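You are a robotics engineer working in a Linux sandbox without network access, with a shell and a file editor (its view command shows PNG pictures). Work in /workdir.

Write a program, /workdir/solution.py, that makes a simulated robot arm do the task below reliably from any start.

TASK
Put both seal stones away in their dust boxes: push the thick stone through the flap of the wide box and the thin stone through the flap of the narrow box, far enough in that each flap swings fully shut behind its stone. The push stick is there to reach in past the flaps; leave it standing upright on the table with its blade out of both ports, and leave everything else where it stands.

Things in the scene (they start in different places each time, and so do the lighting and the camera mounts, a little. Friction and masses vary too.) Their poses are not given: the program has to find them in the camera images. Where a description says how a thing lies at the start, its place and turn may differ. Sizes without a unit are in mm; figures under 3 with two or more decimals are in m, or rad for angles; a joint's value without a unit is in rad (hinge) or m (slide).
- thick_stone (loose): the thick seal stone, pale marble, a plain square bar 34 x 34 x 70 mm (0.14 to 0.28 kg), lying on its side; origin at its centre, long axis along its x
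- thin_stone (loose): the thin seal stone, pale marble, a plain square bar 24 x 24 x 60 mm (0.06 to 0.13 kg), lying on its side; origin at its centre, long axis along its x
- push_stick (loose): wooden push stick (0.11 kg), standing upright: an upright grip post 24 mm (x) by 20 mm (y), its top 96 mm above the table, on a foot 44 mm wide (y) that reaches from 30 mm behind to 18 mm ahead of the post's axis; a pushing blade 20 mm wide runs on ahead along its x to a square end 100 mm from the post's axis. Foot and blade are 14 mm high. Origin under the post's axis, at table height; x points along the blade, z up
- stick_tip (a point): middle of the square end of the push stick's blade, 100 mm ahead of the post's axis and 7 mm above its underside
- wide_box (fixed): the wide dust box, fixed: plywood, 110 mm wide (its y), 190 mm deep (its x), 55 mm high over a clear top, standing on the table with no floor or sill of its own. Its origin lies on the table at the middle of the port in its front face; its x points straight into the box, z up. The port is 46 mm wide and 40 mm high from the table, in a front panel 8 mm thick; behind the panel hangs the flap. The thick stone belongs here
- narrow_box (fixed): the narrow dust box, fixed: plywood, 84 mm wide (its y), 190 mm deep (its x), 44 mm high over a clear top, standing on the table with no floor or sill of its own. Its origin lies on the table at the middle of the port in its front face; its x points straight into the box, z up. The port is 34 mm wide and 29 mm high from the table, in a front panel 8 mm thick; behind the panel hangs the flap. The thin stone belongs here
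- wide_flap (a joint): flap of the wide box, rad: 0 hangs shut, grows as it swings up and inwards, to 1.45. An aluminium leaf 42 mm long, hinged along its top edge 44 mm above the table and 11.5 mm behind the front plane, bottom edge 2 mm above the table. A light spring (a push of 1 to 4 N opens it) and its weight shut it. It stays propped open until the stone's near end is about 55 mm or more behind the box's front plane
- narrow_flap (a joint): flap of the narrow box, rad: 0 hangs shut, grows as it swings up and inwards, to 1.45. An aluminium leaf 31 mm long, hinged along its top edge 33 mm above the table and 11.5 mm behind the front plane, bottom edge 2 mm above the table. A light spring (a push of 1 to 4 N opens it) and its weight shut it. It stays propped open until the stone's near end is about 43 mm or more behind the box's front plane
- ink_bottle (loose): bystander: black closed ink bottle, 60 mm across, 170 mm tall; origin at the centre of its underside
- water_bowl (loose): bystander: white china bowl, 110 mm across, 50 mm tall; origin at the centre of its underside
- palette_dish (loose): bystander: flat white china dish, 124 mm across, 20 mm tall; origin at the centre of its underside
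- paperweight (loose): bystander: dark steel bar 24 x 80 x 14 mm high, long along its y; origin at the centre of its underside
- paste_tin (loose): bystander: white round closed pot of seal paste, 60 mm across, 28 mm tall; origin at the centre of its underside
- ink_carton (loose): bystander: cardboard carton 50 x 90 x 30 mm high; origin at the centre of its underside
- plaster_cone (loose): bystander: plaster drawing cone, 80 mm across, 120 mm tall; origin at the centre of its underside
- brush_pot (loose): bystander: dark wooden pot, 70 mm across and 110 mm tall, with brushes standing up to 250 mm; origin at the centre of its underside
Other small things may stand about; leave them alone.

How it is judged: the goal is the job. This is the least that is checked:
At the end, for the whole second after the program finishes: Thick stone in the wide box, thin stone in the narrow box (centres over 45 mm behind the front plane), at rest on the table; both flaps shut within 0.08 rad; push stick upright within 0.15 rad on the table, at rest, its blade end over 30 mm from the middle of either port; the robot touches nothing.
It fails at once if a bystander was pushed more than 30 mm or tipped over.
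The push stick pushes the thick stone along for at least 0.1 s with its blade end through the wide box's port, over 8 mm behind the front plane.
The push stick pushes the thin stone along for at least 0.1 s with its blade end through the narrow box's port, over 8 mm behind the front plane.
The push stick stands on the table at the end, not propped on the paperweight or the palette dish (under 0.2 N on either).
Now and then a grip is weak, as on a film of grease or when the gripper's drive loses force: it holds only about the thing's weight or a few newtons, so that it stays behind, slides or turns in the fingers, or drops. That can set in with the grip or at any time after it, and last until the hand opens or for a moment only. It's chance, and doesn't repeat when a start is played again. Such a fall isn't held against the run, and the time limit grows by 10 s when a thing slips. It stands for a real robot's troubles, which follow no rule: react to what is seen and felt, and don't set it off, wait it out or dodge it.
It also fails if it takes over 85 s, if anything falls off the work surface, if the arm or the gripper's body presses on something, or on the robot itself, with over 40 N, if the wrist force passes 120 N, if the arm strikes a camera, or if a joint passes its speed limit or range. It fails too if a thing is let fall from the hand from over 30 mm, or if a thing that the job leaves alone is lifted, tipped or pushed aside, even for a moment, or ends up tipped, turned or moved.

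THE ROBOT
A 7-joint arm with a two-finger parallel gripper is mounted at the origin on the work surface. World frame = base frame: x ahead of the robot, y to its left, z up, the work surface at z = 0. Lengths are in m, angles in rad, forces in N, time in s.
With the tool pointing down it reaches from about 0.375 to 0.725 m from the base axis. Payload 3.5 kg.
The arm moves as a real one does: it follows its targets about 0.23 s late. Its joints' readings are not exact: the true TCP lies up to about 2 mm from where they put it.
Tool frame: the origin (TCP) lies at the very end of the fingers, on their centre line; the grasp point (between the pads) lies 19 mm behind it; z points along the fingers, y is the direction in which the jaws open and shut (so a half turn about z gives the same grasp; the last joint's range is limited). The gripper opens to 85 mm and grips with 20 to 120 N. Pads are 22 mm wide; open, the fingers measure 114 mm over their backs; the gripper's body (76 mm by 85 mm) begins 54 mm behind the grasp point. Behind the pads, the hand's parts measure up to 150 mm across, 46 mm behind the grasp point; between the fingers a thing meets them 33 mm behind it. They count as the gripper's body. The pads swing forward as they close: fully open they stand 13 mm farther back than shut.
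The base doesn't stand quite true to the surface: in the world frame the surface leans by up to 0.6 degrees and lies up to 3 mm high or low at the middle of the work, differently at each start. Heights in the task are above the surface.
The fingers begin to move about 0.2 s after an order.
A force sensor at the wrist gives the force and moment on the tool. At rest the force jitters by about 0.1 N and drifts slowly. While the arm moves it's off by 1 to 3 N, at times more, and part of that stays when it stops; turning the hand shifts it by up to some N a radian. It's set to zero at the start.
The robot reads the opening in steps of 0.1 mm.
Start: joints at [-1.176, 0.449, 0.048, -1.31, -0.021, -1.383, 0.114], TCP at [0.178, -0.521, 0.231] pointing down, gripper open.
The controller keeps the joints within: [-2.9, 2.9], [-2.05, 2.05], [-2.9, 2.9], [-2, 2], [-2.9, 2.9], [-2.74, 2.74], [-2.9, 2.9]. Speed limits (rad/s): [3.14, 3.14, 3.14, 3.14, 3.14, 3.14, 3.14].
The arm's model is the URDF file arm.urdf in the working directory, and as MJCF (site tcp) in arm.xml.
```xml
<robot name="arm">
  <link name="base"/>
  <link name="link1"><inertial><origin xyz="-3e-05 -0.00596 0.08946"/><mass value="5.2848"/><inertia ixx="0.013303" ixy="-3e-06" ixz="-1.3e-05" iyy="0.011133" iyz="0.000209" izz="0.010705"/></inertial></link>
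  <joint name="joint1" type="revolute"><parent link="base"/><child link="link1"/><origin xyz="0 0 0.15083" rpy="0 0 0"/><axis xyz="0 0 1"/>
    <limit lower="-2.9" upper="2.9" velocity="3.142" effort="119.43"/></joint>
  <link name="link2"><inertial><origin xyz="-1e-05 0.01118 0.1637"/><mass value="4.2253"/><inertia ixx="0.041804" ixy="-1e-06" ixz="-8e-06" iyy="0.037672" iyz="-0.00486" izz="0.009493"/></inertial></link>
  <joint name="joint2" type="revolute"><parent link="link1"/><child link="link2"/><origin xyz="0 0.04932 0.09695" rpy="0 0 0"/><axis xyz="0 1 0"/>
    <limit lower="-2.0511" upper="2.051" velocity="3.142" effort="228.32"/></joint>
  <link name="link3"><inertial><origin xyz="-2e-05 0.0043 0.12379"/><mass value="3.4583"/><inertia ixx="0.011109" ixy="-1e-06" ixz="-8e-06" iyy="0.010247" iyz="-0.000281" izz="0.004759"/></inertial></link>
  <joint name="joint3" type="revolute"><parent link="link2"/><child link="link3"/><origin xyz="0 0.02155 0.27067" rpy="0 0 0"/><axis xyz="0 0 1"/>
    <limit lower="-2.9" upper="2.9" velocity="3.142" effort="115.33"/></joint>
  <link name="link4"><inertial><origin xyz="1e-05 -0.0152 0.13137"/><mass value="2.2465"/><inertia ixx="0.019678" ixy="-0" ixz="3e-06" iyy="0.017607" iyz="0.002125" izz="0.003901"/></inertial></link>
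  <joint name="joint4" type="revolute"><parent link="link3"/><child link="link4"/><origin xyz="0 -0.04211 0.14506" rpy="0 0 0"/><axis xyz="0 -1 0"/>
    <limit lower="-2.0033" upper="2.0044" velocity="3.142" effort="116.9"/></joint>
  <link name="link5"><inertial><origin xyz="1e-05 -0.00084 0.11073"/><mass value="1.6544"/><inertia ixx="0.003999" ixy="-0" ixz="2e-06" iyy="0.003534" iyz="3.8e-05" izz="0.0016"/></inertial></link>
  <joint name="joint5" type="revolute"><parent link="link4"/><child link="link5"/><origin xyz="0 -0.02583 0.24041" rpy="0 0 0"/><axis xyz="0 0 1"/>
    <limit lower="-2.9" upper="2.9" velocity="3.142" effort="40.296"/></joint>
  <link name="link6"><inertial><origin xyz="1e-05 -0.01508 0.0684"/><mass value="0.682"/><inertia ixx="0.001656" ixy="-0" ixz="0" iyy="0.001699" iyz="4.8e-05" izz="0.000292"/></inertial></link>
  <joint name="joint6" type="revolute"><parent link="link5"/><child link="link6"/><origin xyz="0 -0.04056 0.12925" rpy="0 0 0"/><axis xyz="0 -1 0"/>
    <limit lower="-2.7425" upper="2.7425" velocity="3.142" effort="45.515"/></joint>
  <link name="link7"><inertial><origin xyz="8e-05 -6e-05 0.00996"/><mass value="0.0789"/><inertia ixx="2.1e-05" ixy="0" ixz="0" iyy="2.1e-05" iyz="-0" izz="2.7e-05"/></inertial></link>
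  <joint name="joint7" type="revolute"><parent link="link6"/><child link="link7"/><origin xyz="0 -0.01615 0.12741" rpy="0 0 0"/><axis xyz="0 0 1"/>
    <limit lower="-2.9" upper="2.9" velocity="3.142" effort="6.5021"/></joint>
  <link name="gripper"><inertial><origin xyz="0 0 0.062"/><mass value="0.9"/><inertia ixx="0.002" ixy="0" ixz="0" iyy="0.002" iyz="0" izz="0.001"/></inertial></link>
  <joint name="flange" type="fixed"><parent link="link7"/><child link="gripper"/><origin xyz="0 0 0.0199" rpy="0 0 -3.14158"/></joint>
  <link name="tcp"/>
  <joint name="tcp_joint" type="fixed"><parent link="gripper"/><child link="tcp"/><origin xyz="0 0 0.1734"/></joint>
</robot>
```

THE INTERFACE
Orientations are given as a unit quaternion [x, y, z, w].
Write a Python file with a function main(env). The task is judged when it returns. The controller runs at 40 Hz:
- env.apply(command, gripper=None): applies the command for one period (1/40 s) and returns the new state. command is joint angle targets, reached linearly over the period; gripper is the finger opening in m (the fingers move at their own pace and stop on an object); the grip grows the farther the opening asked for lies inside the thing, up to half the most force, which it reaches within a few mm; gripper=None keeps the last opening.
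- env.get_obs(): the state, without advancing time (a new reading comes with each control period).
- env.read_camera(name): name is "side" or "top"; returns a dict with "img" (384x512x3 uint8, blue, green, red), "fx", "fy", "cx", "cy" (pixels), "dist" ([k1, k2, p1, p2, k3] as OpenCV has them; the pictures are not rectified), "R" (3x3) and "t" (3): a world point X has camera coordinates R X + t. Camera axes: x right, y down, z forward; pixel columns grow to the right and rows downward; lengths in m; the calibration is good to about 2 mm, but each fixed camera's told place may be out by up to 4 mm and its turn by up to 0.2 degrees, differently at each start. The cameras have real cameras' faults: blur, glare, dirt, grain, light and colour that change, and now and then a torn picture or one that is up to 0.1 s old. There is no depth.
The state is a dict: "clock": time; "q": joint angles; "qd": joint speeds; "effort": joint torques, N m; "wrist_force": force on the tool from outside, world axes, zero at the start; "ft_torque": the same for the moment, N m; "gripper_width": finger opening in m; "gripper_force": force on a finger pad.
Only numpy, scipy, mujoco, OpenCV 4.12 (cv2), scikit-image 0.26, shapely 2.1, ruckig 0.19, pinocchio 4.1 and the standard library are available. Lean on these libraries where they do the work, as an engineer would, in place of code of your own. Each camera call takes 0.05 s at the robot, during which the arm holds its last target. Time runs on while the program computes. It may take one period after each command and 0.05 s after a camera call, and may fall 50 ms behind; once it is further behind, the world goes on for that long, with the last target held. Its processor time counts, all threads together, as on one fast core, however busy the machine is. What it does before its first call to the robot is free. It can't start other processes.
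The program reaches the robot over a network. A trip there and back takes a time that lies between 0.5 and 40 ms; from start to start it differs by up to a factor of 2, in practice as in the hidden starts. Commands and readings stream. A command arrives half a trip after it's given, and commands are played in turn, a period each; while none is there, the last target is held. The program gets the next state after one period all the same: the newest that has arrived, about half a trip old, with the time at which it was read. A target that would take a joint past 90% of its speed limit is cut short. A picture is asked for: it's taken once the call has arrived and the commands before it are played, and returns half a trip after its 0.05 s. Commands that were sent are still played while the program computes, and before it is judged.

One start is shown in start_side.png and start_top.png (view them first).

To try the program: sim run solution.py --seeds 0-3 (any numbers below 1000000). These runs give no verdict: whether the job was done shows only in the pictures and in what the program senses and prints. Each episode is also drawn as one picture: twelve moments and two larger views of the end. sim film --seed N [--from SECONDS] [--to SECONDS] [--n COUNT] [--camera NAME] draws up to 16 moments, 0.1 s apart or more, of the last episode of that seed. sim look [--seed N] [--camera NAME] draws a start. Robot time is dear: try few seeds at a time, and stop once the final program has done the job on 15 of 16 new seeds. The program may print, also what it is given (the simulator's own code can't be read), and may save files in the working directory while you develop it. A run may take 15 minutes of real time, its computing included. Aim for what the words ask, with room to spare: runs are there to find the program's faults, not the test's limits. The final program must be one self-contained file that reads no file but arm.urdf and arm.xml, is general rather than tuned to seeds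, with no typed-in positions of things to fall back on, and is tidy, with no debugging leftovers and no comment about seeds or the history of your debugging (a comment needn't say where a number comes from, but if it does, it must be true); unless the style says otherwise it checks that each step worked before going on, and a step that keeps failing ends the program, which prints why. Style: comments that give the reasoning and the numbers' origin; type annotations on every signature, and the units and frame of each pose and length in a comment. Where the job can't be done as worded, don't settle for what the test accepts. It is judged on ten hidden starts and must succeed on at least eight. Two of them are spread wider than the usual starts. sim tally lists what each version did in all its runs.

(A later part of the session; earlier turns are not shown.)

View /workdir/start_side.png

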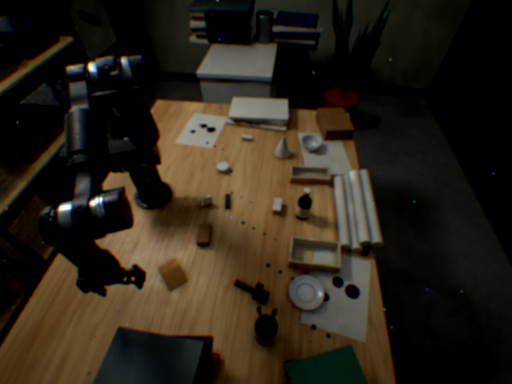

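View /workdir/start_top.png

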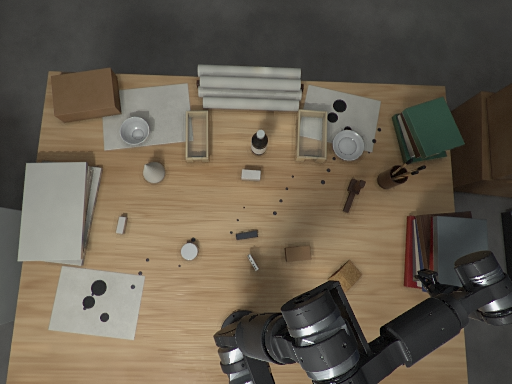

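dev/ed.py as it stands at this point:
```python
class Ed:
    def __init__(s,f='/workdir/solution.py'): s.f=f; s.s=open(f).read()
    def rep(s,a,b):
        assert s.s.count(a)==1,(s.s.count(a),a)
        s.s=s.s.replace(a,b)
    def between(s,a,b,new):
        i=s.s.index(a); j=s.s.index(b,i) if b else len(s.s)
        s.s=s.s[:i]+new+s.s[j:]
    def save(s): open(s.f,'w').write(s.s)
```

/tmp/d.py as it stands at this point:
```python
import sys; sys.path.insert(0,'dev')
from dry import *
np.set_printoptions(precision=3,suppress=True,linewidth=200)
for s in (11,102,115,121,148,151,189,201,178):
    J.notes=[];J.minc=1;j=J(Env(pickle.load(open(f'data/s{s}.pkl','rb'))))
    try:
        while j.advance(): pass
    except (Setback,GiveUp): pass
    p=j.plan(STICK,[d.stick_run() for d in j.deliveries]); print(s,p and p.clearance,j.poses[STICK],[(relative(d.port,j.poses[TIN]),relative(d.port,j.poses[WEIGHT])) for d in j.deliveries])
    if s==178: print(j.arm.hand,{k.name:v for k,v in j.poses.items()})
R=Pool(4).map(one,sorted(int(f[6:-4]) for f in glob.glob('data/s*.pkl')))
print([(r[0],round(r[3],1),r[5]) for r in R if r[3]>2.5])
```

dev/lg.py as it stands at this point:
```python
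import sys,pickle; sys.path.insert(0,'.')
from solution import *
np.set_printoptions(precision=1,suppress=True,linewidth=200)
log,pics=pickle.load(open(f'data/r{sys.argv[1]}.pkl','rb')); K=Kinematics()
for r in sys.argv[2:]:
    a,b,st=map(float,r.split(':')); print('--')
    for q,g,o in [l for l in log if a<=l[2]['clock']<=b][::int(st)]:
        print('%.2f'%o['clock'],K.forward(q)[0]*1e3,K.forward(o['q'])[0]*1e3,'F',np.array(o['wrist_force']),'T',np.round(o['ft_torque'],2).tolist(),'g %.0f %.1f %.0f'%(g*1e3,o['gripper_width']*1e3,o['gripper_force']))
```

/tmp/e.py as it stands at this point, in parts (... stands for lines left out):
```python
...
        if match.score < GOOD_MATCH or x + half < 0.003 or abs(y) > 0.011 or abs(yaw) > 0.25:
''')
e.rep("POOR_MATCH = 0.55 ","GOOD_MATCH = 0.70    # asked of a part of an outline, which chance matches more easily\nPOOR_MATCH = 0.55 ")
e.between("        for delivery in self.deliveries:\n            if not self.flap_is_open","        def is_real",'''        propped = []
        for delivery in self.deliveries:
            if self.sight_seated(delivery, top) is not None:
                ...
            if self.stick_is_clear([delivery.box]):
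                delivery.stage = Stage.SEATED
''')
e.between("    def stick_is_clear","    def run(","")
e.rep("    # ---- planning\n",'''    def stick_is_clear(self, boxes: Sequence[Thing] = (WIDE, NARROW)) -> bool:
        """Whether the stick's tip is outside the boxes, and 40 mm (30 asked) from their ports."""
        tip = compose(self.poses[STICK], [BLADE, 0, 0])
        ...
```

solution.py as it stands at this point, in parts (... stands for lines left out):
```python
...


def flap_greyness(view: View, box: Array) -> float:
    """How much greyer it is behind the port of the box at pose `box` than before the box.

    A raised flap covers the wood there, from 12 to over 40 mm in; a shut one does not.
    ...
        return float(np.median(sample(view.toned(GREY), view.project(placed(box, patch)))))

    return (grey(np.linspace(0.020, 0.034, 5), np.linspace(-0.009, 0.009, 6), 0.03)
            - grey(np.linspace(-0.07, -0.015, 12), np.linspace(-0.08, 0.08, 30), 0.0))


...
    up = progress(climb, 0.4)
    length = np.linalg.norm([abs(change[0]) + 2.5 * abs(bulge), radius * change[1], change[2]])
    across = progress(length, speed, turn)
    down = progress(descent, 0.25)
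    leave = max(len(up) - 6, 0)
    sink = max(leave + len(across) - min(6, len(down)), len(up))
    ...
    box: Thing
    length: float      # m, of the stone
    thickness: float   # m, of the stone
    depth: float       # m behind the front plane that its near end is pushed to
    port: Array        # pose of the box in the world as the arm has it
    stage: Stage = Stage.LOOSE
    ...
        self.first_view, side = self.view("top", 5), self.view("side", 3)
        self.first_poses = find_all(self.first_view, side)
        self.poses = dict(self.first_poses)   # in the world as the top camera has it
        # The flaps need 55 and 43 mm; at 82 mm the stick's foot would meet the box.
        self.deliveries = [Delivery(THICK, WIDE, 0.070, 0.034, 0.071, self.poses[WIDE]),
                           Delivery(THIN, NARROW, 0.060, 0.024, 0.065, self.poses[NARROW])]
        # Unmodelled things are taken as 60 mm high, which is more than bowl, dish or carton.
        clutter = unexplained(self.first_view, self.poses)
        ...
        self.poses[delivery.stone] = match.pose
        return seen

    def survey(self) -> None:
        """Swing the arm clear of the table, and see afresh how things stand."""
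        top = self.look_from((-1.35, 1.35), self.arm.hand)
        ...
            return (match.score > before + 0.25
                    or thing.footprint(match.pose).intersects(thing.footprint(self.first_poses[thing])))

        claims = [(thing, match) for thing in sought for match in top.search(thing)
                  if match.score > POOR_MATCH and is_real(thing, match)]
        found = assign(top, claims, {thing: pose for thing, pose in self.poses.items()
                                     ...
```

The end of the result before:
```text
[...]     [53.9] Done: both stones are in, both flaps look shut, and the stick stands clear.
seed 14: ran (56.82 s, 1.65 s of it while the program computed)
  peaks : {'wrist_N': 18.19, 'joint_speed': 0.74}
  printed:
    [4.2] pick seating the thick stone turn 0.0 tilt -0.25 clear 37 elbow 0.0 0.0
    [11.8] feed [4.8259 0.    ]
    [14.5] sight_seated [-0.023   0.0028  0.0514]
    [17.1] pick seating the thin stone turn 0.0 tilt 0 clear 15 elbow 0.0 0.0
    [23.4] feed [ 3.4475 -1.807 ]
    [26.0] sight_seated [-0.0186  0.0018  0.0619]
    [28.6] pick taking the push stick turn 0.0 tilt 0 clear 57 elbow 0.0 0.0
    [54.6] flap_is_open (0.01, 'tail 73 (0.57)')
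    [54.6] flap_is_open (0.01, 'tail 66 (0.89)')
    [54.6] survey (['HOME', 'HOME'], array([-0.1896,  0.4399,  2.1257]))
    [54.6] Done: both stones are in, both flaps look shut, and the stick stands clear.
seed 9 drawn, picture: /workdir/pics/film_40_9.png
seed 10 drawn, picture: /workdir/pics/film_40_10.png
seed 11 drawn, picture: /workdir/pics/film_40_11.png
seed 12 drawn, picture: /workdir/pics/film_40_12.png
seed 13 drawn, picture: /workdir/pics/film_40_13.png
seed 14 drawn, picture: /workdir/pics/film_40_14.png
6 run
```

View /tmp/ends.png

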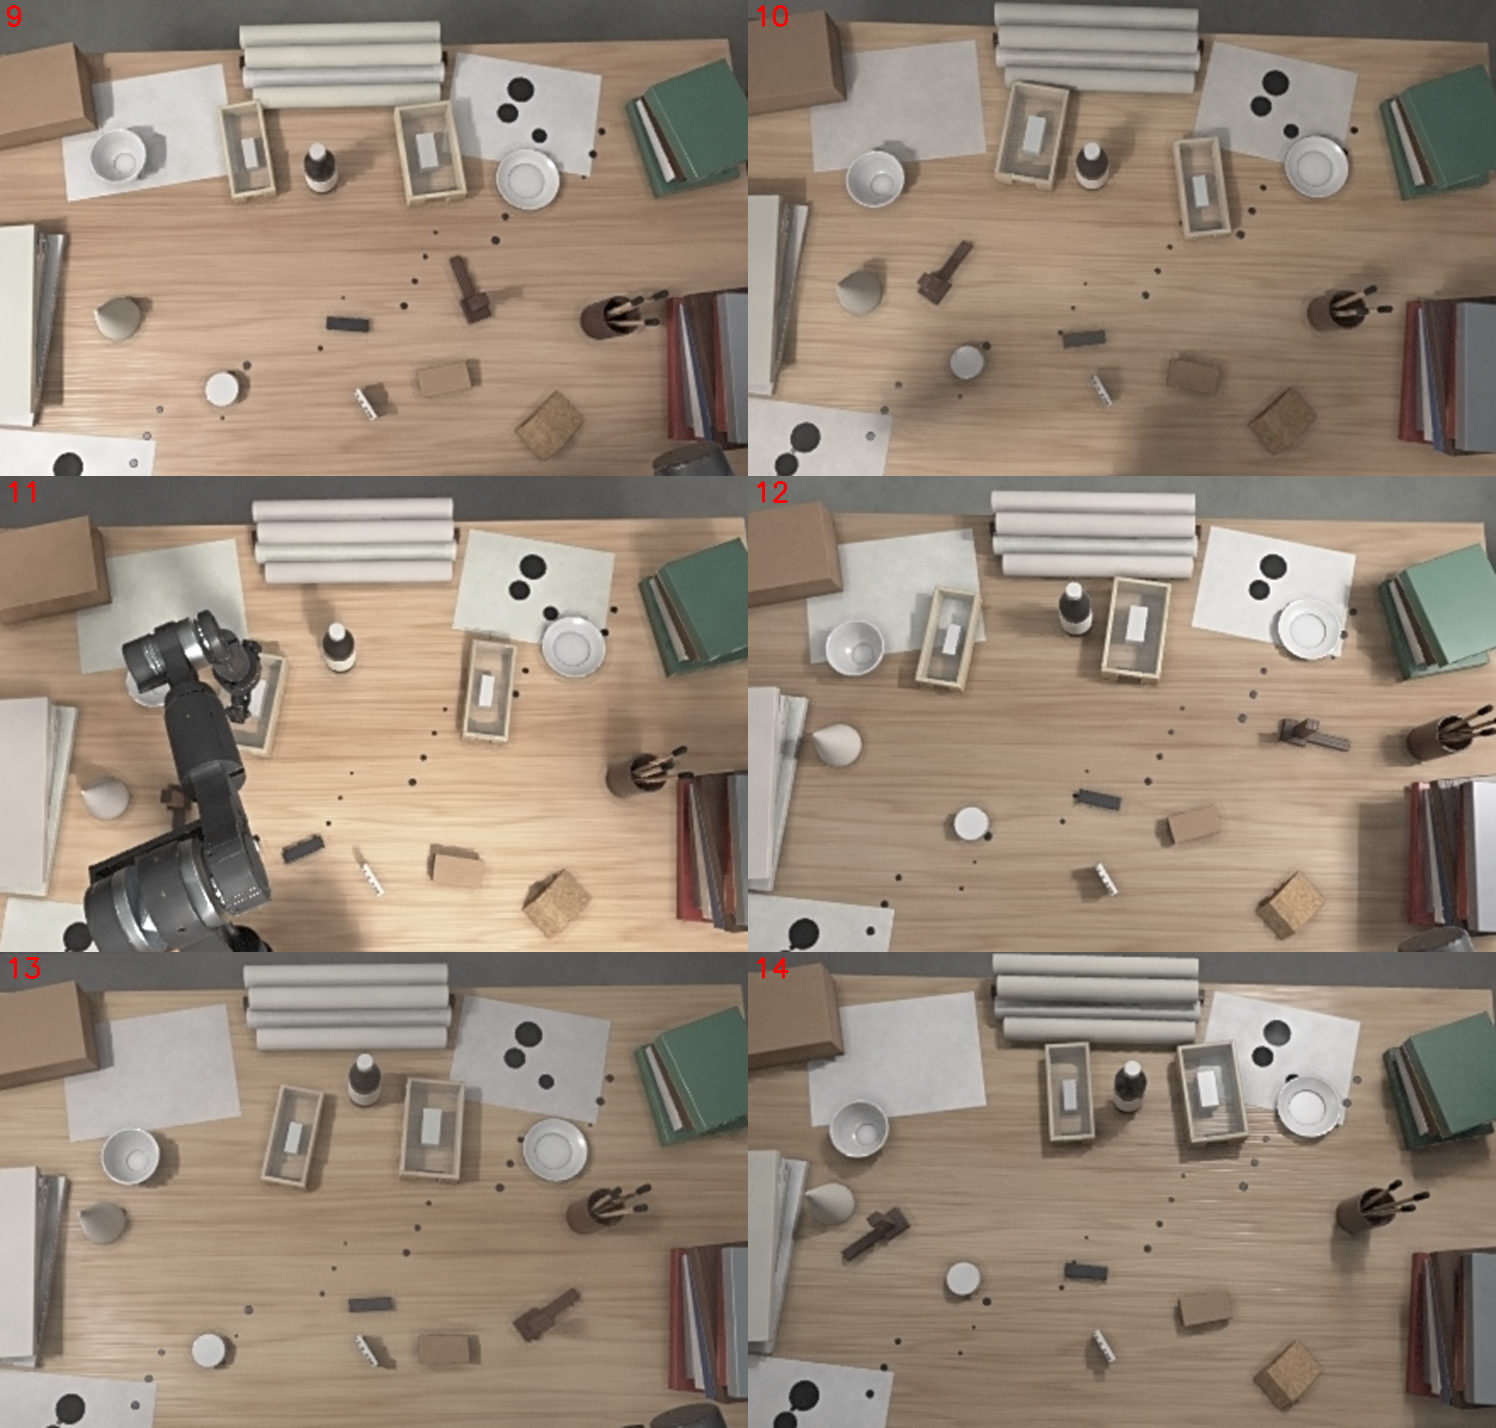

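```bash
cd /workdir; cat > /tmp/e.py <<'E'
import sys; sys.path.insert(0,'dev')
from ed import Ed
e=Ed()
e.rep('''behind the port of the box at pose `box` than before the box.''','''just behind the port of the box (a pose) than around there.''')
e.rep("grey(np.linspace(-0.07, -0.015, 12), np.linspace(-0.08, 0.08, 30), 0.0))","grey(np.linspace(0.0, 0.058, 15), np.linspace(-0.046, 0.046, 24), 0.03))")
e.rep("    depth: float       # m behind","    needed: float      # m behind the front plane that its near end must be for the flap to shut\n    depth: float       # m behind")
e.rep("# The flaps need 55 and 43 mm; at 82 mm the stick's foot would meet the box.","# The depths leave 16 mm or more to spare; at 82 mm the stick's foot would meet the box.")
e.rep("0.034, 0.071,","0.034, 0.055, 0.072,"); e.rep("0.024, 0.065,","0.024, 0.043, 0.065,")
e.between("    def survey(","        def is_real",'''    def sight_inside(self, delivery: Delivery, top: View) -> bool:
        """If the stone is seen through the box's top, note how far it has come."""
        box, half = self.poses[delivery.box], delivery.length / 2
        match = max((top.polish(delivery.stone, compose(box, [tail + half, 0, 0]))
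                     for tail in (0.04, 0.06, 0.08)), key=lambda match: match.score)
        if match.score < GOOD_MATCH:   # hidden by the flap, or pale on pale paper
            return False
        # A raised flap can hide 8 mm of the stone's near end, so that it seems deeper than it is.
        spare = relative(box, match.pose)[0] - half - delivery.needed
        shut = spare > 0.010 or (spare > 0 and not self.flap_is_open(delivery, top))
        delivery.stage = Stage.HOME if shut else Stage.SEATED
        self.poses[delivery.stone] = match.pose
        return True

    def survey(self) -> None:
        """Swing the arm clear of the table, and see afresh how things stand."""
        top = self.look_from((-1.35, 1.35), self.arm.hand)
        sought, propped = [STICK], []
        for delivery in self.deliveries:
            if self.sight_seated(delivery, top) is not None:
                continue
            if delivery.stage is Stage.LOOSE:
                sought.append(delivery.stone)
            elif not self.sight_inside(delivery, top):
                if self.flap_is_open(delivery, top):
                    propped.append(delivery)
                elif delivery.stage is Stage.SEATED:   # gone from the port: in, or knocked out?
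                    sought.append(delivery.stone)
        found = self.find_again(top, sought)
        self.poses.update(found)
        for thing in [STICK] + [d.stone for d in self.deliveries if d.stage is Stage.LOOSE]:
            if thing not in found:
                raise Setback(f"the {thing.name} is not to be seen standing as it should")
        for delivery in self.deliveries:
            if delivery.stone in sought:
                delivery.stage = Stage.LOOSE if delivery.stone in found else Stage.HOME
            elif delivery in propped and self.stick_is_clear([delivery.box]):
                delivery.stage = Stage.SEATED   # it is not the blade that holds the flap up

    def find_again(self, top: View, things: Sequence[Thing]) -> dict[Thing, Array]:
        """Poses, as the camera has them, of those of the things that lie outside the boxes."""
        boxes = shapely.union_all([box.footprint(self.poses[box]).convex_hull for box in (WIDE, NARROW)])

''')
e.between("        claims = [(thing, match) for thing in sought","    def stick_is_clear",'''        claims = [(thing, match) for thing in things for match in top.search(thing)
                  if match.score > POOR_MATCH and is_real(thing, match)
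                  and not shapely.contains_xy(boxes, *match.pose[:2])]
        others = {thing: self.poses[thing] for thing in (THICK, THIN) if thing not in things}
        return {thing: match.pose for thing, match in assign(top, claims, others).items()}

''')
e.rep("progress(descent, 0.25)","progress(descent, 0.18)")
e.save()
E
python /tmp/e.py; cat > /tmp/d.py <<'E'
import sys,pickle,glob,itertools; sys.path.insert(0,'.')
from solution import *
for f in sorted(glob.glob('data/r[0-9]*.pkl')):
    log,pics=pickle.load(open(f,'rb'))
    V=[View([p[2] for p in g]) for k,g in itertools.groupby(pics,lambda p:p[:2])]
    P=find_all(V[0],V[1]); print(f,[[round(flap_greyness(v,P[b])-flap_greyness(V[0],P[b]),2) for v in V[2:]] for b in (WIDE,NARROW)])
E
python /tmp/d.py; python dev/lg.py 12 4.3:5.5:4 25.4:26.6:4| cut -c1-130
```

```bash
cd /workdir; sed -n '/^# -* the job/,$p' solution.py
```

```text
data/r1.pkl [[-0.02, -0.01, -0.02, -0.02, -0.01, -0.02, -0.01, -0.01], [-0.03, -0.0, -0.01, -0.04, -0.01, -0.01, -0.01, -0.01]]
data/r10.pkl [[-0.01, -0.02, -0.01], [0.01, 0.01, -0.01]]
data/r11.pkl [[0.0, -0.01, -0.0, 0.0, 0.0, -0.0, -0.01], [0.01, -0.01, 0.01, 0.0, 0.02, 0.01, -0.01]]
data/r12.pkl [[0.0, -0.02, -0.02, -0.02, -0.01], [0.01, 0.01, 0.02, 0.01, -0.01]]
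data/r13.pkl [[-0.01, -0.02, -0.02], [-0.01, -0.02, -0.02]]
data/r14.pkl [[-0.0, -0.0, -0.01], [0.01, -0.0, -0.02]]
data/r2.pkl [[-0.01, -0.02, -0.02, 0.19, -0.01], [-0.0, -0.02, 0.0, 0.01, -0.01]]
data/r3.pkl [[-0.0, -0.02, -0.02], [0.0, 0.0, -0.01]]
data/r4.pkl [[-0.01, -0.0, -0.0], [0.01, 0.01, 0.01]]
data/r5.pkl [[-0.01, 0.02, -0.0], [0.0, 0.0, -0.01]]
data/r6.pkl [[-0.04, -0.04, -0.04], [-0.0, -0.02, -0.03]]
data/r9.pkl [[-0.0, -0.02, -0.0], [-0.03, -0.02, -0.03]]
--
4.31 [576.2 -19.3  15.3] [576.3 -19.4  15.7] F [-0.3  0.5  0. ] T [0.33, -0.03, 0.0] g 24 57.4 0
4.41 [576.2 -19.3  15.3] [576.3 -19.2  15.5] F [-0.1  0.3 -0.1] T [0.3, 0.0, 0.02] g 24 43.5 0
4.51 [576.2 -19.3  15.3] [576.5 -19.5  15.7] F [-0.8  2.4  9.2] T [-0.15, 0.14, -0.06] g 24 32.9 65
4.61 [576.2 -19.3  15.3] [576.5 -19.5  15.7] F [-0.9  0.9  4.8] T [0.0, 0.06, -0.02] g 24 32.9 64
4.71 [576.2 -19.3  18.8] [576.5 -19.4  15.7] F [-0.3  1.1  3.9] T [0.08, -0.11, 0.02] g 24 32.9 64
4.81 [576.2 -19.3  33.6] [576.5 -19.6  15.6] F [-0.2  0.5 -0.4] T [0.37, -0.07, 0.03] g 24 33.9 6
4.91 [576.2 -19.3  53.9] [574.5 -20.2  18.5] F [-0.2  0.2 -1.8] T [0.37, -0.11, 0.0] g 24 33.9 5
5.01 [576.1 -19.3  68.7] [574.5 -20.3  31.1] F [-0.3  0.5 -0.8] T [0.35, 0.05, -0.04] g 24 33.9 3
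5.11 [576.2 -19.4  72. ] [575.9 -19.9  47.9] F [-0.9 -0.2 -0.2] T [0.31, -0.03, 0.01] g 24 25.2 0
5.21 [576.2 -19.4  72. ] [576.6 -19.3  60.8] F [-0.5  0.5  0.2] T [0.28, -0.01, 0.0] g 24 24.1 0
5.31 [576.2 -19.4  72. ] [576.4 -19.1  67.2] F [-0.7  0.3  0.3] T [0.3, -0.02, 0.02] g 24 24.1 0
5.41 [576.2 -19.4  72. ] [576.2 -19.3  69.9] F [-0.3  0.3 -0. ] T [0.32, -0.02, 0.01] g 58 24.1 0
--
25.41 [508.4 312.   10. ] [508.7 312.2  10.6] F [-0.2  0.2 -0. ] T [0.01, -0.01, 0.01] g 14 47.5 0
25.51 [508.4 312.   10. ] [508.5 312.1  10.3] F [-0.7  1.   1.7] T [0.01, 0.18, -0.01] g 14 33.5 1
25.61 [508.4 312.   10. ] [507.5 311.4  10.5] F [-0.4  0.9 18.1] T [-0.05, 0.08, 0.02] g 14 22.3 66
25.71 [508.4 312.   10. ] [507.5 311.4  10.5] F [-0.8  0.8 12.5] T [0.05, 0.03, 0.01] g 14 22.3 65
25.81 [508.4 312.   11.8] [507.6 311.5  10.3] F [-0.7  0.4  4.7] T [-0.03, -0.03, 0.01] g 14 22.3 65
25.91 [508.4 312.   22.8] [507.6 311.5  10.2] F [-0.4  0.6  0.1] T [-0.04, -0.05, 0.02] g 14 23.9 4
26.01 [508.4 312.   39.2] [507.6 311.5  11.1] F [ 1.   1.3 -1.4] T [0.08, -0.15, 0.03] g 14 23.9 2
26.11 [508.4 312.   50.2] [506.8 310.9  20. ] F [ 0.8 -0.2 -1.5] T [-0.01, 0.01, 0.01] g 14 23.9 2
26.21 [508.9 311.9  52. ] [507.8 311.6  33.5] F [0.3 0.3 0.4] T [0.01, -0.01, -0.01] g 14 15.0 0
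26.31 [508.9 311.9  52. ] [508.6 312.3  43.6] F [-0.6  1.   0.9] T [0.0, -0.03, -0.01] g 14 14.0 0
26.41 [508.9 311.9  52. ] [508.7 312.3  48.3] F [-0.7  0.3 -0.2] T [-0.01, -0.02, 0.01] g 14 14.0 0
26.51 [508.9 311.9  52. ] [508.6 312.2  50.3] F [-0.3  0.3  0.1] T [-0.01, -0.0, 0.01] g 48 14.0 0
```

```text
# -------------------------------------------------------------------------- the job

ROOM = 0.008       # m of clearance that covers the camera's usual error
UNEVEN = 0.010     # m between two places' heights: 0.6 degrees over 0.75 m, and the arm's 2 mm
FLAP_OPEN = 0.12   # rise in flap_greyness over the empty box


class Stage(Enum):
    """How far a stone has come."""
    LOOSE = auto()
    SEATED = auto()   # its nose is in the port
    HOME = auto()


@dataclass(eq=False)
class Delivery:
    """One stone and its box."""
    stone: Thing
    box: Thing
    length: float      # m, of the stone
    thickness: float   # m, of the stone
    needed: float      # m behind the front plane that its near end must be for the flap to shut
    depth: float       # m behind the front plane that its near end is pushed to
    port: Array        # pose of the box in the world as the arm has it
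    stage: Stage = Stage.LOOSE
    tail: float = -0.060   # m, x of the seated stone's near end in the box's frame

    def at(self, x: float, y: float = 0.0) -> Array:
        """The world pose of a place given in m in the box's frame."""
        return compose(self.port, [x, y, 0])

    def step(self, x: float, y: float = 0.0) -> Array:
        """The change in a hand for a move given in m in the box's frame."""
        return np.pad((self.at(x, y) - self.port)[:2], (0, 4))

    def stone_run(self) -> Run:
        """The stone with its nose 14 mm before the port, and fed in as far as the pads let it."""
        return [(self.at(-0.014 - self.length / 2), 0.0), (self.at(-0.011), 0.0)]

    def stick_run(self) -> Run:
        """The stick with its tip behind the stone, and fully in.

        It starts dipped by 0.4 rad, which lifts its heel 50 mm, over any tin or carton
        there, and levels out on the way in, staying under the lintel. The dip brings the
        tip's upper edge 5 mm forward, so that a gap of 15 mm leaves 10 for error.
        """
        return [(self.at(self.tail - 0.015 - BLADE), 0.4), (self.at(self.depth - BLADE), 0.0)]


@dataclass(frozen=True)
class Plan:
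    """A grip, the hand that takes it, the hands along each run, and the least clearance (m)."""
    grip: Grip
    pick: Array
    runs: list[list[Array]]
    clearance: float


class Job:
    """What is known of the table, and the steps that change it."""

    def __init__(self, env: Any) -> None:
        self.env = env
        self.kinematics = Kinematics()
        self.arm = Arm(env, self.kinematics)
        self.first_view, side = self.view("top", 5), self.view("side", 3)
        self.first_poses = find_all(self.first_view, side)
        self.poses = dict(self.first_poses)   # in the world as the top camera has it
        # The depths leave 16 mm or more to spare; at 82 mm the stick's foot would meet the box.
        self.deliveries = [Delivery(THICK, WIDE, 0.070, 0.034, 0.055, 0.072, self.poses[WIDE]),
                           Delivery(THIN, NARROW, 0.060, 0.024, 0.043, 0.065, self.poses[NARROW])]
        # Unmodelled things are taken as 60 mm high, which is more than bowl, dish or carton.
        clutter = unexplained(self.first_view, self.poses)
        self.clutter = Obstacles(np.c_[clutter, np.full(len(clutter), 0.06)])
        # World (x, y) where nothing is set down. The carton may show only from the side.
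        self.not_bare = np.vstack([clutter, unexplained(side, self.poses)])
        self.refuge = self.arm.hand   # hand at which the load can be set down after a setback
        self.stand = self.poses[STICK]   # where the stick last stood clear of the ports
        self.moved: Counter[Thing] = Counter()
        self.doing = "looking"

    @property
    def offset(self) -> Array:
        """What to add to a pose from the top camera to get the arm's, as found at the ports."""
        return np.mean([d.port - self.poses[d.box] for d in self.deliveries], 0)

    # ---- seeing

    def view(self, camera: str, shots: int) -> View:
        """A merged picture from the camera."""
        return View([self.env.read_camera(camera) for _ in range(shots)])

    def look_from(self, azimuths: Sequence[float], then: Array) -> View:
        """The top view, with the arm at the azimuth (rad) least off its way to pose `then`."""
        now, later = (np.arctan2(place[1], place[0]) for place in (self.arm.hand, then))
        azimuth = min(azimuths, key=lambda a: abs(a - now) + abs(a - later))
        twist = np.clip(self.arm.hand[3] - now, -2, 2)
        # Drawn in and low, the arm hides least.
        hand = np.array([0.42 * np.cos(azimuth), 0.42 * np.sin(azimuth), 0.18, azimuth + twist, 0, 0])
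        if self.obstacles().clearance(hand, self.arm.opening) < 0.04:
            hand[2] = 0.28   # above the brushes
        self.go(hand)
        return self.view("top", 5)

    def flap_is_open(self, delivery: Delivery, top: View) -> bool:
        """Whether the flap lies raised under the box's clear top."""
        box = self.poses[delivery.box]
        return flap_greyness(top, box) - flap_greyness(self.first_view, box) > FLAP_OPEN

    def sight_seated(self, delivery: Delivery, top: View) -> Array | None:
        """If the stone is seen seated, note it and return its pose in the box's frame."""
        box, half = self.poses[delivery.box], delivery.length / 2
        # Only the 35 mm nearest the tail are sure to be in the open.
        match = max((top.polish(delivery.stone, compose(box, [nose - half, 0, 0]), up_to=0.035 - half)
                     for nose in (0.005, 0.020)), key=lambda match: match.score)
        x, y, yaw = seen = relative(box, match.pose)
        # The nose must be 3 mm in. The port's play allows no more shift or turn than this.
        if match.score < GOOD_MATCH or x + half < 0.003 or abs(y) > 0.011 or abs(yaw) > 0.25:
            return None
        delivery.stage, delivery.tail = Stage.SEATED, x - half
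        self.poses[delivery.stone] = match.pose
        return seen

    def sight_inside(self, delivery: Delivery, top: View) -> bool:
        """If the stone is seen through the box's top, note how far it has come."""
        box, half = self.poses[delivery.box], delivery.length / 2
        match = max((top.polish(delivery.stone, compose(box, [tail + half, 0, 0]))
                     for tail in (0.04, 0.06, 0.08)), key=lambda match: match.score)
        if match.score < GOOD_MATCH:   # hidden by the flap, or pale on pale paper
            return False
        # A raised flap can hide 8 mm of the stone's near end, so that it seems deeper than it is.
        spare = relative(box, match.pose)[0] - half - delivery.needed
        shut = spare > 0.010 or (spare > 0 and not self.flap_is_open(delivery, top))
        delivery.stage = Stage.HOME if shut else Stage.SEATED
        self.poses[delivery.stone] = match.pose
        return True

    def survey(self) -> None:
        """Swing the arm clear of the table, and see afresh how things stand."""
        top = self.look_from((-1.35, 1.35), self.arm.hand)
        sought, propped = [STICK], []
        for delivery in self.deliveries:
            if self.sight_seated(delivery, top) is not None:
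                continue
            if delivery.stage is Stage.LOOSE:
                sought.append(delivery.stone)
            elif not self.sight_inside(delivery, top):
                if self.flap_is_open(delivery, top):
                    propped.append(delivery)
                elif delivery.stage is Stage.SEATED:   # gone from the port: in, or knocked out?
                    sought.append(delivery.stone)
        found = self.find_again(top, sought)
        self.poses.update(found)
        for thing in [STICK] + [d.stone for d in self.deliveries if d.stage is Stage.LOOSE]:
            if thing not in found:
                raise Setback(f"the {thing.name} is not to be seen standing as it should")
        for delivery in self.deliveries:
            if delivery.stone in sought:
                delivery.stage = Stage.LOOSE if delivery.stone in found else Stage.HOME
            elif delivery in propped and self.stick_is_clear([delivery.box]):
                delivery.stage = Stage.SEATED   # it is not the blade that holds the flap up

    def find_again(self, top: View, things: Sequence[Thing]) -> dict[Thing, Array]:
        """Poses, as the camera has them, of those of the things that lie outside the boxes."""
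        boxes = shapely.union_all([box.footprint(self.poses[box]).convex_hull for box in (WIDE, NARROW)])

        def is_real(thing: Thing, match: Match) -> bool:
            """A match that the first view held too is scenery, unless the thing began there."""
            before = max(self.first_view.fit(thing, match.pose, tone, (0.0003,)).score
                         for tone in thing.tones)
            return (match.score > before + 0.25
                    or thing.footprint(match.pose).intersects(thing.footprint(self.first_poses[thing])))

        claims = [(thing, match) for thing in things for match in top.search(thing)
                  if match.score > POOR_MATCH and is_real(thing, match)
                  and not shapely.contains_xy(boxes, *match.pose[:2])]
        others = {thing: self.poses[thing] for thing in (THICK, THIN) if thing not in things}
        return {thing: match.pose for thing, match in assign(top, claims, others).items()}

    def stick_is_clear(self, boxes: Sequence[Thing] = (WIDE, NARROW)) -> bool:
        """Whether the stick's tip is outside the boxes, and 40 mm (30 asked) from their ports."""
        tip = compose(self.poses[STICK], [BLADE, 0, 0])
        places = (relative(self.poses[box], tip) for box in boxes)
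        return all(np.hypot(min(x, 0), y) > 0.040 for x, y, _ in places)

    # ---- planning

    def obstacles(self, *without: Thing) -> Obstacles:
        """The modelled things but those named, in the world as the arm has it."""
        return Obstacles(np.vstack([placed(pose + self.offset, SURFACE[thing])
                                    for thing, pose in self.poses.items() if thing not in without]))

    def plan(self, thing: Thing, runs: Sequence[Run], working: bool = True,
             moved: Sequence[Thing] = ()) -> Plan | None:
        """The roomiest reachable way to take the thing and bring it through the runs' poses.

        The things in `moved` are imagined out of the way; if the thing itself is among
        them, it is imagined free to be taken in any way.
        """
        at_pick = self.obstacles(thing, *moved)
        # At work, meeting the boxes and the seated stones is the point.
        meant = [WIDE, NARROW] + [d.stone for d in self.deliveries if d.stage is not Stage.LOOSE]
        on_run = self.obstacles(thing, *moved, *(meant if working else []))
        options = []
        for grip in grips(thing, working):
            hands = [[grip.hand(*stop) for stop in run] for run in runs]
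            run_gap = min(on_run.clearance(hand, grip.opening, grip) for run in hands
                          for hand in np.linspace(run[0], run[-1], 2 * len(run) - 1))
            for flip in (0,) if thing is STICK else (0, np.pi):   # a stone's ends are alike
                pick = grip.hand(self.poses[thing] + self.offset + [0, 0, flip])
                gap = min(run_gap, np.inf if thing in moved else at_pick.clearance(pick, grip.opening))
                # Room counts up to 14 mm. Then comes an upright hand, jaws with slack, a short turn.
                merit = (min(gap, 0.014) - 0.008 * abs(grip.tilt) - 0.05 * grip.width
                         - 0.0003 * (abs(wrap(pick[3] - hands[0][0][3])) + abs(wrap(hands[0][0][3]))))
                options.append((merit, grip, hands[0][0] if thing in moved else pick, hands, gap))
        for _, grip, pick, hands, gap in sorted(options, key=lambda option: -option[0]):
            posed = list(itertools.takewhile(bool, map(self.kinematics.posture, [[pick], *hands])))
            if len(posed) == 1 + len(hands):
                return Plan(grip, posed[0][0], posed[1:], gap)
        return None

    def plan_removal(self, thing: Thing) -> Plan | None:
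        """A way to move the thing to the nearest bare place where it is in nobody's way."""
        here = self.poses[thing]
        others = self.obstacles(thing)
        used = cKDTree(np.vstack([self.not_bare, others.points[:, :2]]))
        # The hand reaches 70 mm to each side of the ports' lanes and of what it must yet take.
        needed = cKDTree([d.at(x)[:2] for d in self.deliveries for x in np.linspace(-0.07, 0, 4)]
                         + [self.poses[other][:2] for other in MOVABLE if other is not thing])
        sole = SURFACE[thing][SURFACE[thing][:, 2] == 0]
        places = np.array([(radius * np.cos(azimuth), radius * np.sin(azimuth), yaw)
                           for radius in np.arange(0.44, 0.69, 0.02)
                           for azimuth in np.arange(-0.9, 0.91, 0.04)
                           for yaw in np.radians((0, -45, 45, -90, 90))])
        outlines = placed(places[:, None], sole[::2])[..., :2]
        free = used.query(outlines, distance_upper_bound=0.05)[0].min(1).clip(max=0.05)
        aside = needed.query(outlines)[0].min(1) > 0.075
        cost = np.hypot(*(places - here)[:, :2].T) + 0.03 * np.abs(places[:, 2]) - 10 * free
        upright, best = next(grips(thing, True)), None
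        roomy = (places[i] + self.offset for i in np.argsort(cost) if aside[i] and free[i] > 0.02
                 and others.clearance(upright.hand(places[i] + self.offset), upright.opening) > 0.02)
        for place in itertools.islice(roomy, 10):
            plan = self.plan(thing, [[(place, 0.0)]], working=False)
            if plan is not None and plan.clearance > (best.clearance + 0.001 if best else 0.002):
                best = plan
                if plan.clearance >= ROOM:
                    break
        return best

    def route(self, goal: Array) -> Array:
        """The lowest clear path of hands to the goal: a load that slips then has least to fall."""
        held, start = self.arm.held, self.arm.hand
        solids = self.obstacles(*([held.thing] if held else []))
        opening = held.width if held else self.arm.opening
        gaps = [solids.clearance(hand, opening, held) for hand in (start, goal)]
        lowest = 0.1   # m, of the TCP
        if held:   # with its underside 42 mm up, a load clears the carton even if that went unseen
            dip = max(abs(hand[4] - held.tilt) for hand in (start, goal))
            lowest = held.hand((0, 0, 0), dip)[2] + 0.042

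        def passes(hand: Array) -> bool:
            """Keep 20 mm clear, except in a funnel over each end, where there may be less."""
            away = [np.hypot(*(hand - end)[:2]) + 0.05 * abs(hand[3] - end[3]) for end in (start, goal)]
            need = min(0.02, *(min(gap, ROOM) - 0.004 + 0.2 * far for gap, far in zip(gaps, away)))
            return (solids.clearance(hand, opening, held) >= need
                    and (min(away) < 0.03 or self.clutter.clearance(hand, opening, held) > 0.012))

        routes = itertools.product((0, 0.015, 0.035, 0.055, 0.08, 0.11, 0.16, 0.2, 0.24),
                                   (0, -0.06, 0.06, -0.12, -0.18))
        for rise, bulge in sorted(routes, key=lambda route: route[0] + 0.3 * abs(route[1])):
            path = hop(start, goal, lowest + rise, bulge, 0.35 if held else 0.7)
            if (all(map(passes, path[::8])) and all(map(self.kinematics.reaches, path[::4]))
                    and all(map(passes, path[1::2]))):
                return path
        raise Setback("there is no clear way for the hand")

    # ---- handling

    def go(self, goal: Array) -> None:
        """Bring the hand to the goal by a clear route."""
        self.arm.travel(self.route(goal))

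    def pick(self, plan: Plan) -> None:
        """Take the thing, and draw it out if a slip has left it in a port."""
        arm, thing = self.arm, plan.grip.thing
        arm.opening = plan.grip.opening
        self.go(plan.pick)
        self.refuge = plan.pick
        arm.take(plan.grip)
        for delivery in self.deliveries:
            x, y, _ = relative(self.poses[delivery.box], placed(self.poses[thing], SURFACE[thing])).T
            reach = x[np.abs(y) < 0.025].max(initial=-1.0)
            if reach > -0.005:
                arm.shift(raised(arm.hand, 0.002))
                self.refuge = plan.pick + delivery.step(-reach - 0.014)
                arm.shift(raised(self.refuge, 0.002), 0.08, settle=True)

    def touch_down(self, rest: Array, speed: float = 0.018, recoil: float = 0.002) -> float:
        """Lower the load until it touches; how far above the hand `rest` that was, m.

        At 18 mm/s the arm's lag lets the force grow to about 15 N.
        """
        arm = self.arm
        touch = arm.feel(raised(arm.hand, rest[2] - UNEVEN - 0.004 - arm.hand[2]), speed, 3.0, recoil)
        if touch is None:
            raise Setback(f"the {arm.held.thing.name} did not meet the table")
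        return touch.hand[2] - rest[2]

    def remove(self, plan: Plan) -> None:
        """Carry a thing to bare table."""
        thing, place = plan.grip.thing, plan.runs[0][0]
        self.doing = f"moving the {thing.name} aside"
        self.pick(plan)
        self.go(raised(place, 0.036))   # feel from above the carton's height
        if self.touch_down(place) > UNEVEN:
            self.not_bare = np.vstack([self.not_bare, place[:2]])
            raise Setback(f"the {thing.name} came to rest above the table")
        self.let_go()
        self.moved[thing] += 1
        if plan.grip.turn not in (0, np.pi):   # held end to end, it was not centred sideways
            self.survey()

    def feed(self, delivery: Delivery) -> None:
        """Slide the held stone into its port until the fingers meet the front panel.

        That touch tells the arm where the panel is. An earlier one is the stone's nose on
        a jamb, and the moment about the upright tells on which.
        """
        arm, grip = self.arm, self.arm.held
        ahead, left = delivery.step(1), delivery.step(0, 1)
        nose = delivery.length / 2 - grip.lead   # m of stone ahead of the pads
        for _ in range(5):
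            home = arm.hand + ((grip.hand(delivery.at(-grip.lead)) - arm.hand) @ ahead) * ahead
            # 14 mm allows for the camera's error; 8 N is twice what a flap takes.
            touch = arm.feel(home + 0.014 * ahead, 0.022, 8.0)
            if touch is None:
                raise Setback(f"the fingers did not meet the {delivery.box.name}")
            beyond = (touch.hand - home) @ ahead
            entered = beyond > -0.014
            if entered and beyond < 0.016 - nose:   # the nose could touch here too: is a lintel above?
                arm.shift(home + (beyond - 0.003) * ahead, settle=True)
                entered = arm.feel(raised(arm.hand, 0.010), 0.018, 6.0) is not None
            if entered:
                delivery.port = delivery.at(beyond)
                # The flap would shove a deeper stone back askew, so leave the nose just at it.
                back = max(nose - 0.013, 0.002)
                arm.shift(raised(home + (beyond - back) * ahead, -0.002), settle=True)
                return
            # The sensor sits about 0.19 m behind the TCP, going by the moments of touches.
            lever = delivery.length / 2 + 0.17 * abs(np.sin(grip.tilt))
            struck_left = touch.moment[2] - lever * (touch.force @ left[:3]) > 0
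            sidestep = -0.005 if struck_left else 0.005   # half the smaller port's play
            delivery.port = delivery.at(0, sidestep)
            back = home + (beyond - 0.005) * ahead
            arm.shift(back)
            arm.shift(back + sidestep * left, settle=True)
        raise Setback(f"the {grip.thing.name} does not enter its port")

    def seat(self, delivery: Delivery, plan: Plan) -> None:
        """Seat a stone, and learn from its picture how camera and arm disagree."""
        arm, believed = self.arm, delivery.port
        self.doing = f"seating the {delivery.stone.name}"
        self.pick(plan)
        entry = plan.runs[0][0]
        self.go(raised(entry, UNEVEN + 0.004))
        self.refuge = entry
        table = self.touch_down(entry)
        if table > UNEVEN:
            raise Setback(f"the {delivery.stone.name} has shifted in the fingers")
        # Half way between the table and the lintel, which is 5 or 6 mm above the stone.
        arm.shift(raised(entry, table + 0.0025), settle=True)
        try:
            self.feed(delivery)
        except Setback:
            delivery.port = believed   # a stone askew in the fingers says nothing of the port
            raise
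        arm.release()
        self.poses[delivery.stone] = delivery.stone_run()[-1][0] - self.offset
        arm.shift(raised(arm.hand + delivery.step(-0.010), 0.012))
        loose = [d for d in self.deliveries if d.stage is Stage.LOOSE and d is not delivery]
        bearing = np.arctan2(delivery.port[1], delivery.port[0])
        top = self.look_from((bearing - 0.6, bearing + 0.6), self.poses[loose[0].stone if loose else STICK])
        seen = self.sight_seated(delivery, top)
        if seen is None:
            raise Setback(f"the {delivery.stone.name} is not seated in its port")
        # The stone lies on the line the arm fed it along; its visible half shows where that is.
        delivery.port = delivery.at(0, -compose(seen, [-0.015, 0, 0])[1])
        for other in loose:
            other.port = self.poses[other.box] + delivery.port - self.poses[delivery.box]

    def push(self, delivery: Delivery, start: Array, end: Array) -> None:
        """Land the held stick behind the stone, push from hand `start` to `end`, and draw back."""
        arm = self.arm
        self.doing = f"pushing the {delivery.stone.name}"
        self.go(raised(start, delivery.thickness + 0.006))
        table = self.touch_down(start, speed=0.025, recoil=0.005)
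        if table > 0.016:   # the blade may have come down on the stone's tail
            start = start + delivery.step(-0.010)
            arm.shift(raised(start, table + 0.005), settle=True)
            table = self.touch_down(start, speed=0.025, recoil=0.005)
            if table > 0.016:
                raise Setback("the push stick has shifted in the fingers, or rests on something")
        # Pushing near the stone's top keeps the flap from tipping its nose up.
        lift = table + delivery.thickness - 0.019
        arm.shift(raised(start, lift), settle=True)
        try:
            # Flap (4 N) and friction (3 N) together stay well under 12 N.
            arm.feel(raised(end, lift), 0.035, 12.0)
        finally:
            short = (end - arm.actual) @ delivery.step(1)
            if short < 0.025:   # deep enough that the flap may shut; the survey has the last word
                delivery.stage = Stage.HOME
                self.poses[delivery.stone] = delivery.at(delivery.depth + delivery.length / 2) - self.offset
        arm.shift(raised(start, lift), 0.09)
        if short > 0.010:
            raise Setback(f"the {delivery.stone.name} jammed {short * 1000:.0f} mm short")

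    def push_all(self, deliveries: Sequence[Delivery], plan: Plan) -> None:
        """Push the seated stones home, stand the stick back in its place, and check."""
        self.doing = "taking the push stick"
        if self.stick_is_clear():
            self.stand = self.poses[STICK]
        self.pick(plan)
        if back := self.kinematics.posture([plan.grip.hand(self.stand + self.offset)]):
            self.refuge = back[0]
        for delivery, (start, end) in zip(deliveries, plan.runs):
            self.push(delivery, start, end)
        self.put_back()
        self.survey()
        for delivery in deliveries:
            if delivery.stage is not Stage.HOME:
                raise Setback(f"the flap of the {delivery.box.name} is still open")

    def put_back(self) -> None:
        """Set the load down at its refuge."""
        arm = self.arm
        over = raised(self.refuge, arm.hand[2] - self.refuge[2])
        if np.allclose(arm.hand, over, atol=0.07):   # near by, maybe in a port: slide back
            arm.shift(over, 0.06, settle=True)
        else:
            self.go(raised(self.refuge, UNEVEN))
        # 12 N on its tip presses a stick that has turned in the fingers flat again.
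        arm.feel(raised(self.refuge, -UNEVEN), 0.018, 12.0, recoil=0.003)
        self.let_go()

    def let_go(self) -> None:
        """Release the load where it is, and lift the fingers off it."""
        arm, grip = self.arm, self.arm.held
        origin = relative(grip.hand((0, 0, 0))[[0, 1, 3]], np.zeros(3))   # seen from the hand
        self.poses[grip.thing] = compose(arm.hand[[0, 1, 3]], origin) - self.offset
        arm.release()
        arm.shift(raised(arm.hand, 0.05), 0.3)

    def recover(self) -> None:
        """Empty the hand after a setback, without dropping anything, and look again."""
        if self.arm.held is not None:
            self.arm.wait(0.3)
            if self.arm.has_load():
                self.put_back()
            else:
                self.let_go()
        self.survey()

    # ---- the order of work

    def choose(self, tasks: Sequence[tuple[Thing, list[Run]]]) -> Plan | None:
        """The plan for one of the (thing, runs) tasks, or None after making room for one."""
        plans = [plan for task in tasks if (plan := self.plan(*task))]
        for plan in plans:
            if plan.clearance >= ROOM:
                return plan
        best = max(plans, key=lambda plan: plan.clearance, default=None)
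        worthwhile = min(max(best.clearance + 0.003, 0.002), ROOM) if best else 0.002
        free = [d.stone for d in self.deliveries if d.stage is Stage.LOOSE] + [STICK]
        free = [thing for thing in free if self.moved[thing] < 2]
        for count in range(1, len(free) + 1):
            for group, task in itertools.product(itertools.combinations(free, count), tasks):
                plan = self.plan(*task, moved=group)
                if plan is not None and plan.clearance >= worthwhile:
                    if removal := next(filter(None, map(self.plan_removal, group)), None):
                        self.remove(removal)
                        return None
        if best is None or best.clearance < 0.002:
            raise GiveUp(f"the hand has no room to work with the {tasks[0][0].name}")
        return best

    def advance(self) -> bool:
        """Do the next step; False once there is none."""
        def nearness(thing: Thing, to: Array) -> float:
            return float(np.hypot(*(self.poses[thing][:2] - to[:2])))

        loose = {d.stone: d for d in self.deliveries if d.stage is Stage.LOOSE}
        seated = sorted((d for d in self.deliveries if d.stage is Stage.SEATED),
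                        key=lambda d: nearness(d.box, self.poses[STICK]))
        if loose:
            stones = sorted(loose, key=lambda stone: nearness(stone, self.arm.hand))
            if plan := self.choose([(stone, [loose[stone].stone_run()]) for stone in stones]):
                self.seat(loose[plan.grip.thing], plan)
        elif seated:
            if plan := self.choose([(STICK, [d.stick_run() for d in seated])]):
                self.push_all(seated, plan)
        elif not self.stick_is_clear():
            if not (plan := self.plan_removal(STICK)) or self.moved[STICK] > 3:
                raise GiveUp("there is no place for the push stick away from the ports")
            self.remove(plan)
            self.survey()
        else:
            return False
        return True

    def run(self) -> None:
        """Work until the job is done, or one step has gone wrong four times."""
        setbacks: Counter[str] = Counter()
        upset = False
        while True:
            try:
                if upset:
                    self.recover()
                    upset = False
                if not self.advance():
                    return
            except Setback as setback:
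                print(f"Setback while {self.doing}: {setback}.")
                upset = True
                setbacks[self.doing] += 1
                if setbacks[self.doing] == 4:
                    raise GiveUp(f"{self.doing} keeps failing") from setback


def main(env: Any) -> None:
    """Do the job and say how it ended."""
    cv2.setNumThreads(1)   # the processor time of all threads counts
    try:
        Job(env).run()
    except GiveUp as reason:
        print(f"Stopped: {reason}.")
    else:
        print("Done: both stones are in, both flaps look shut, and the stick stands clear.")
```

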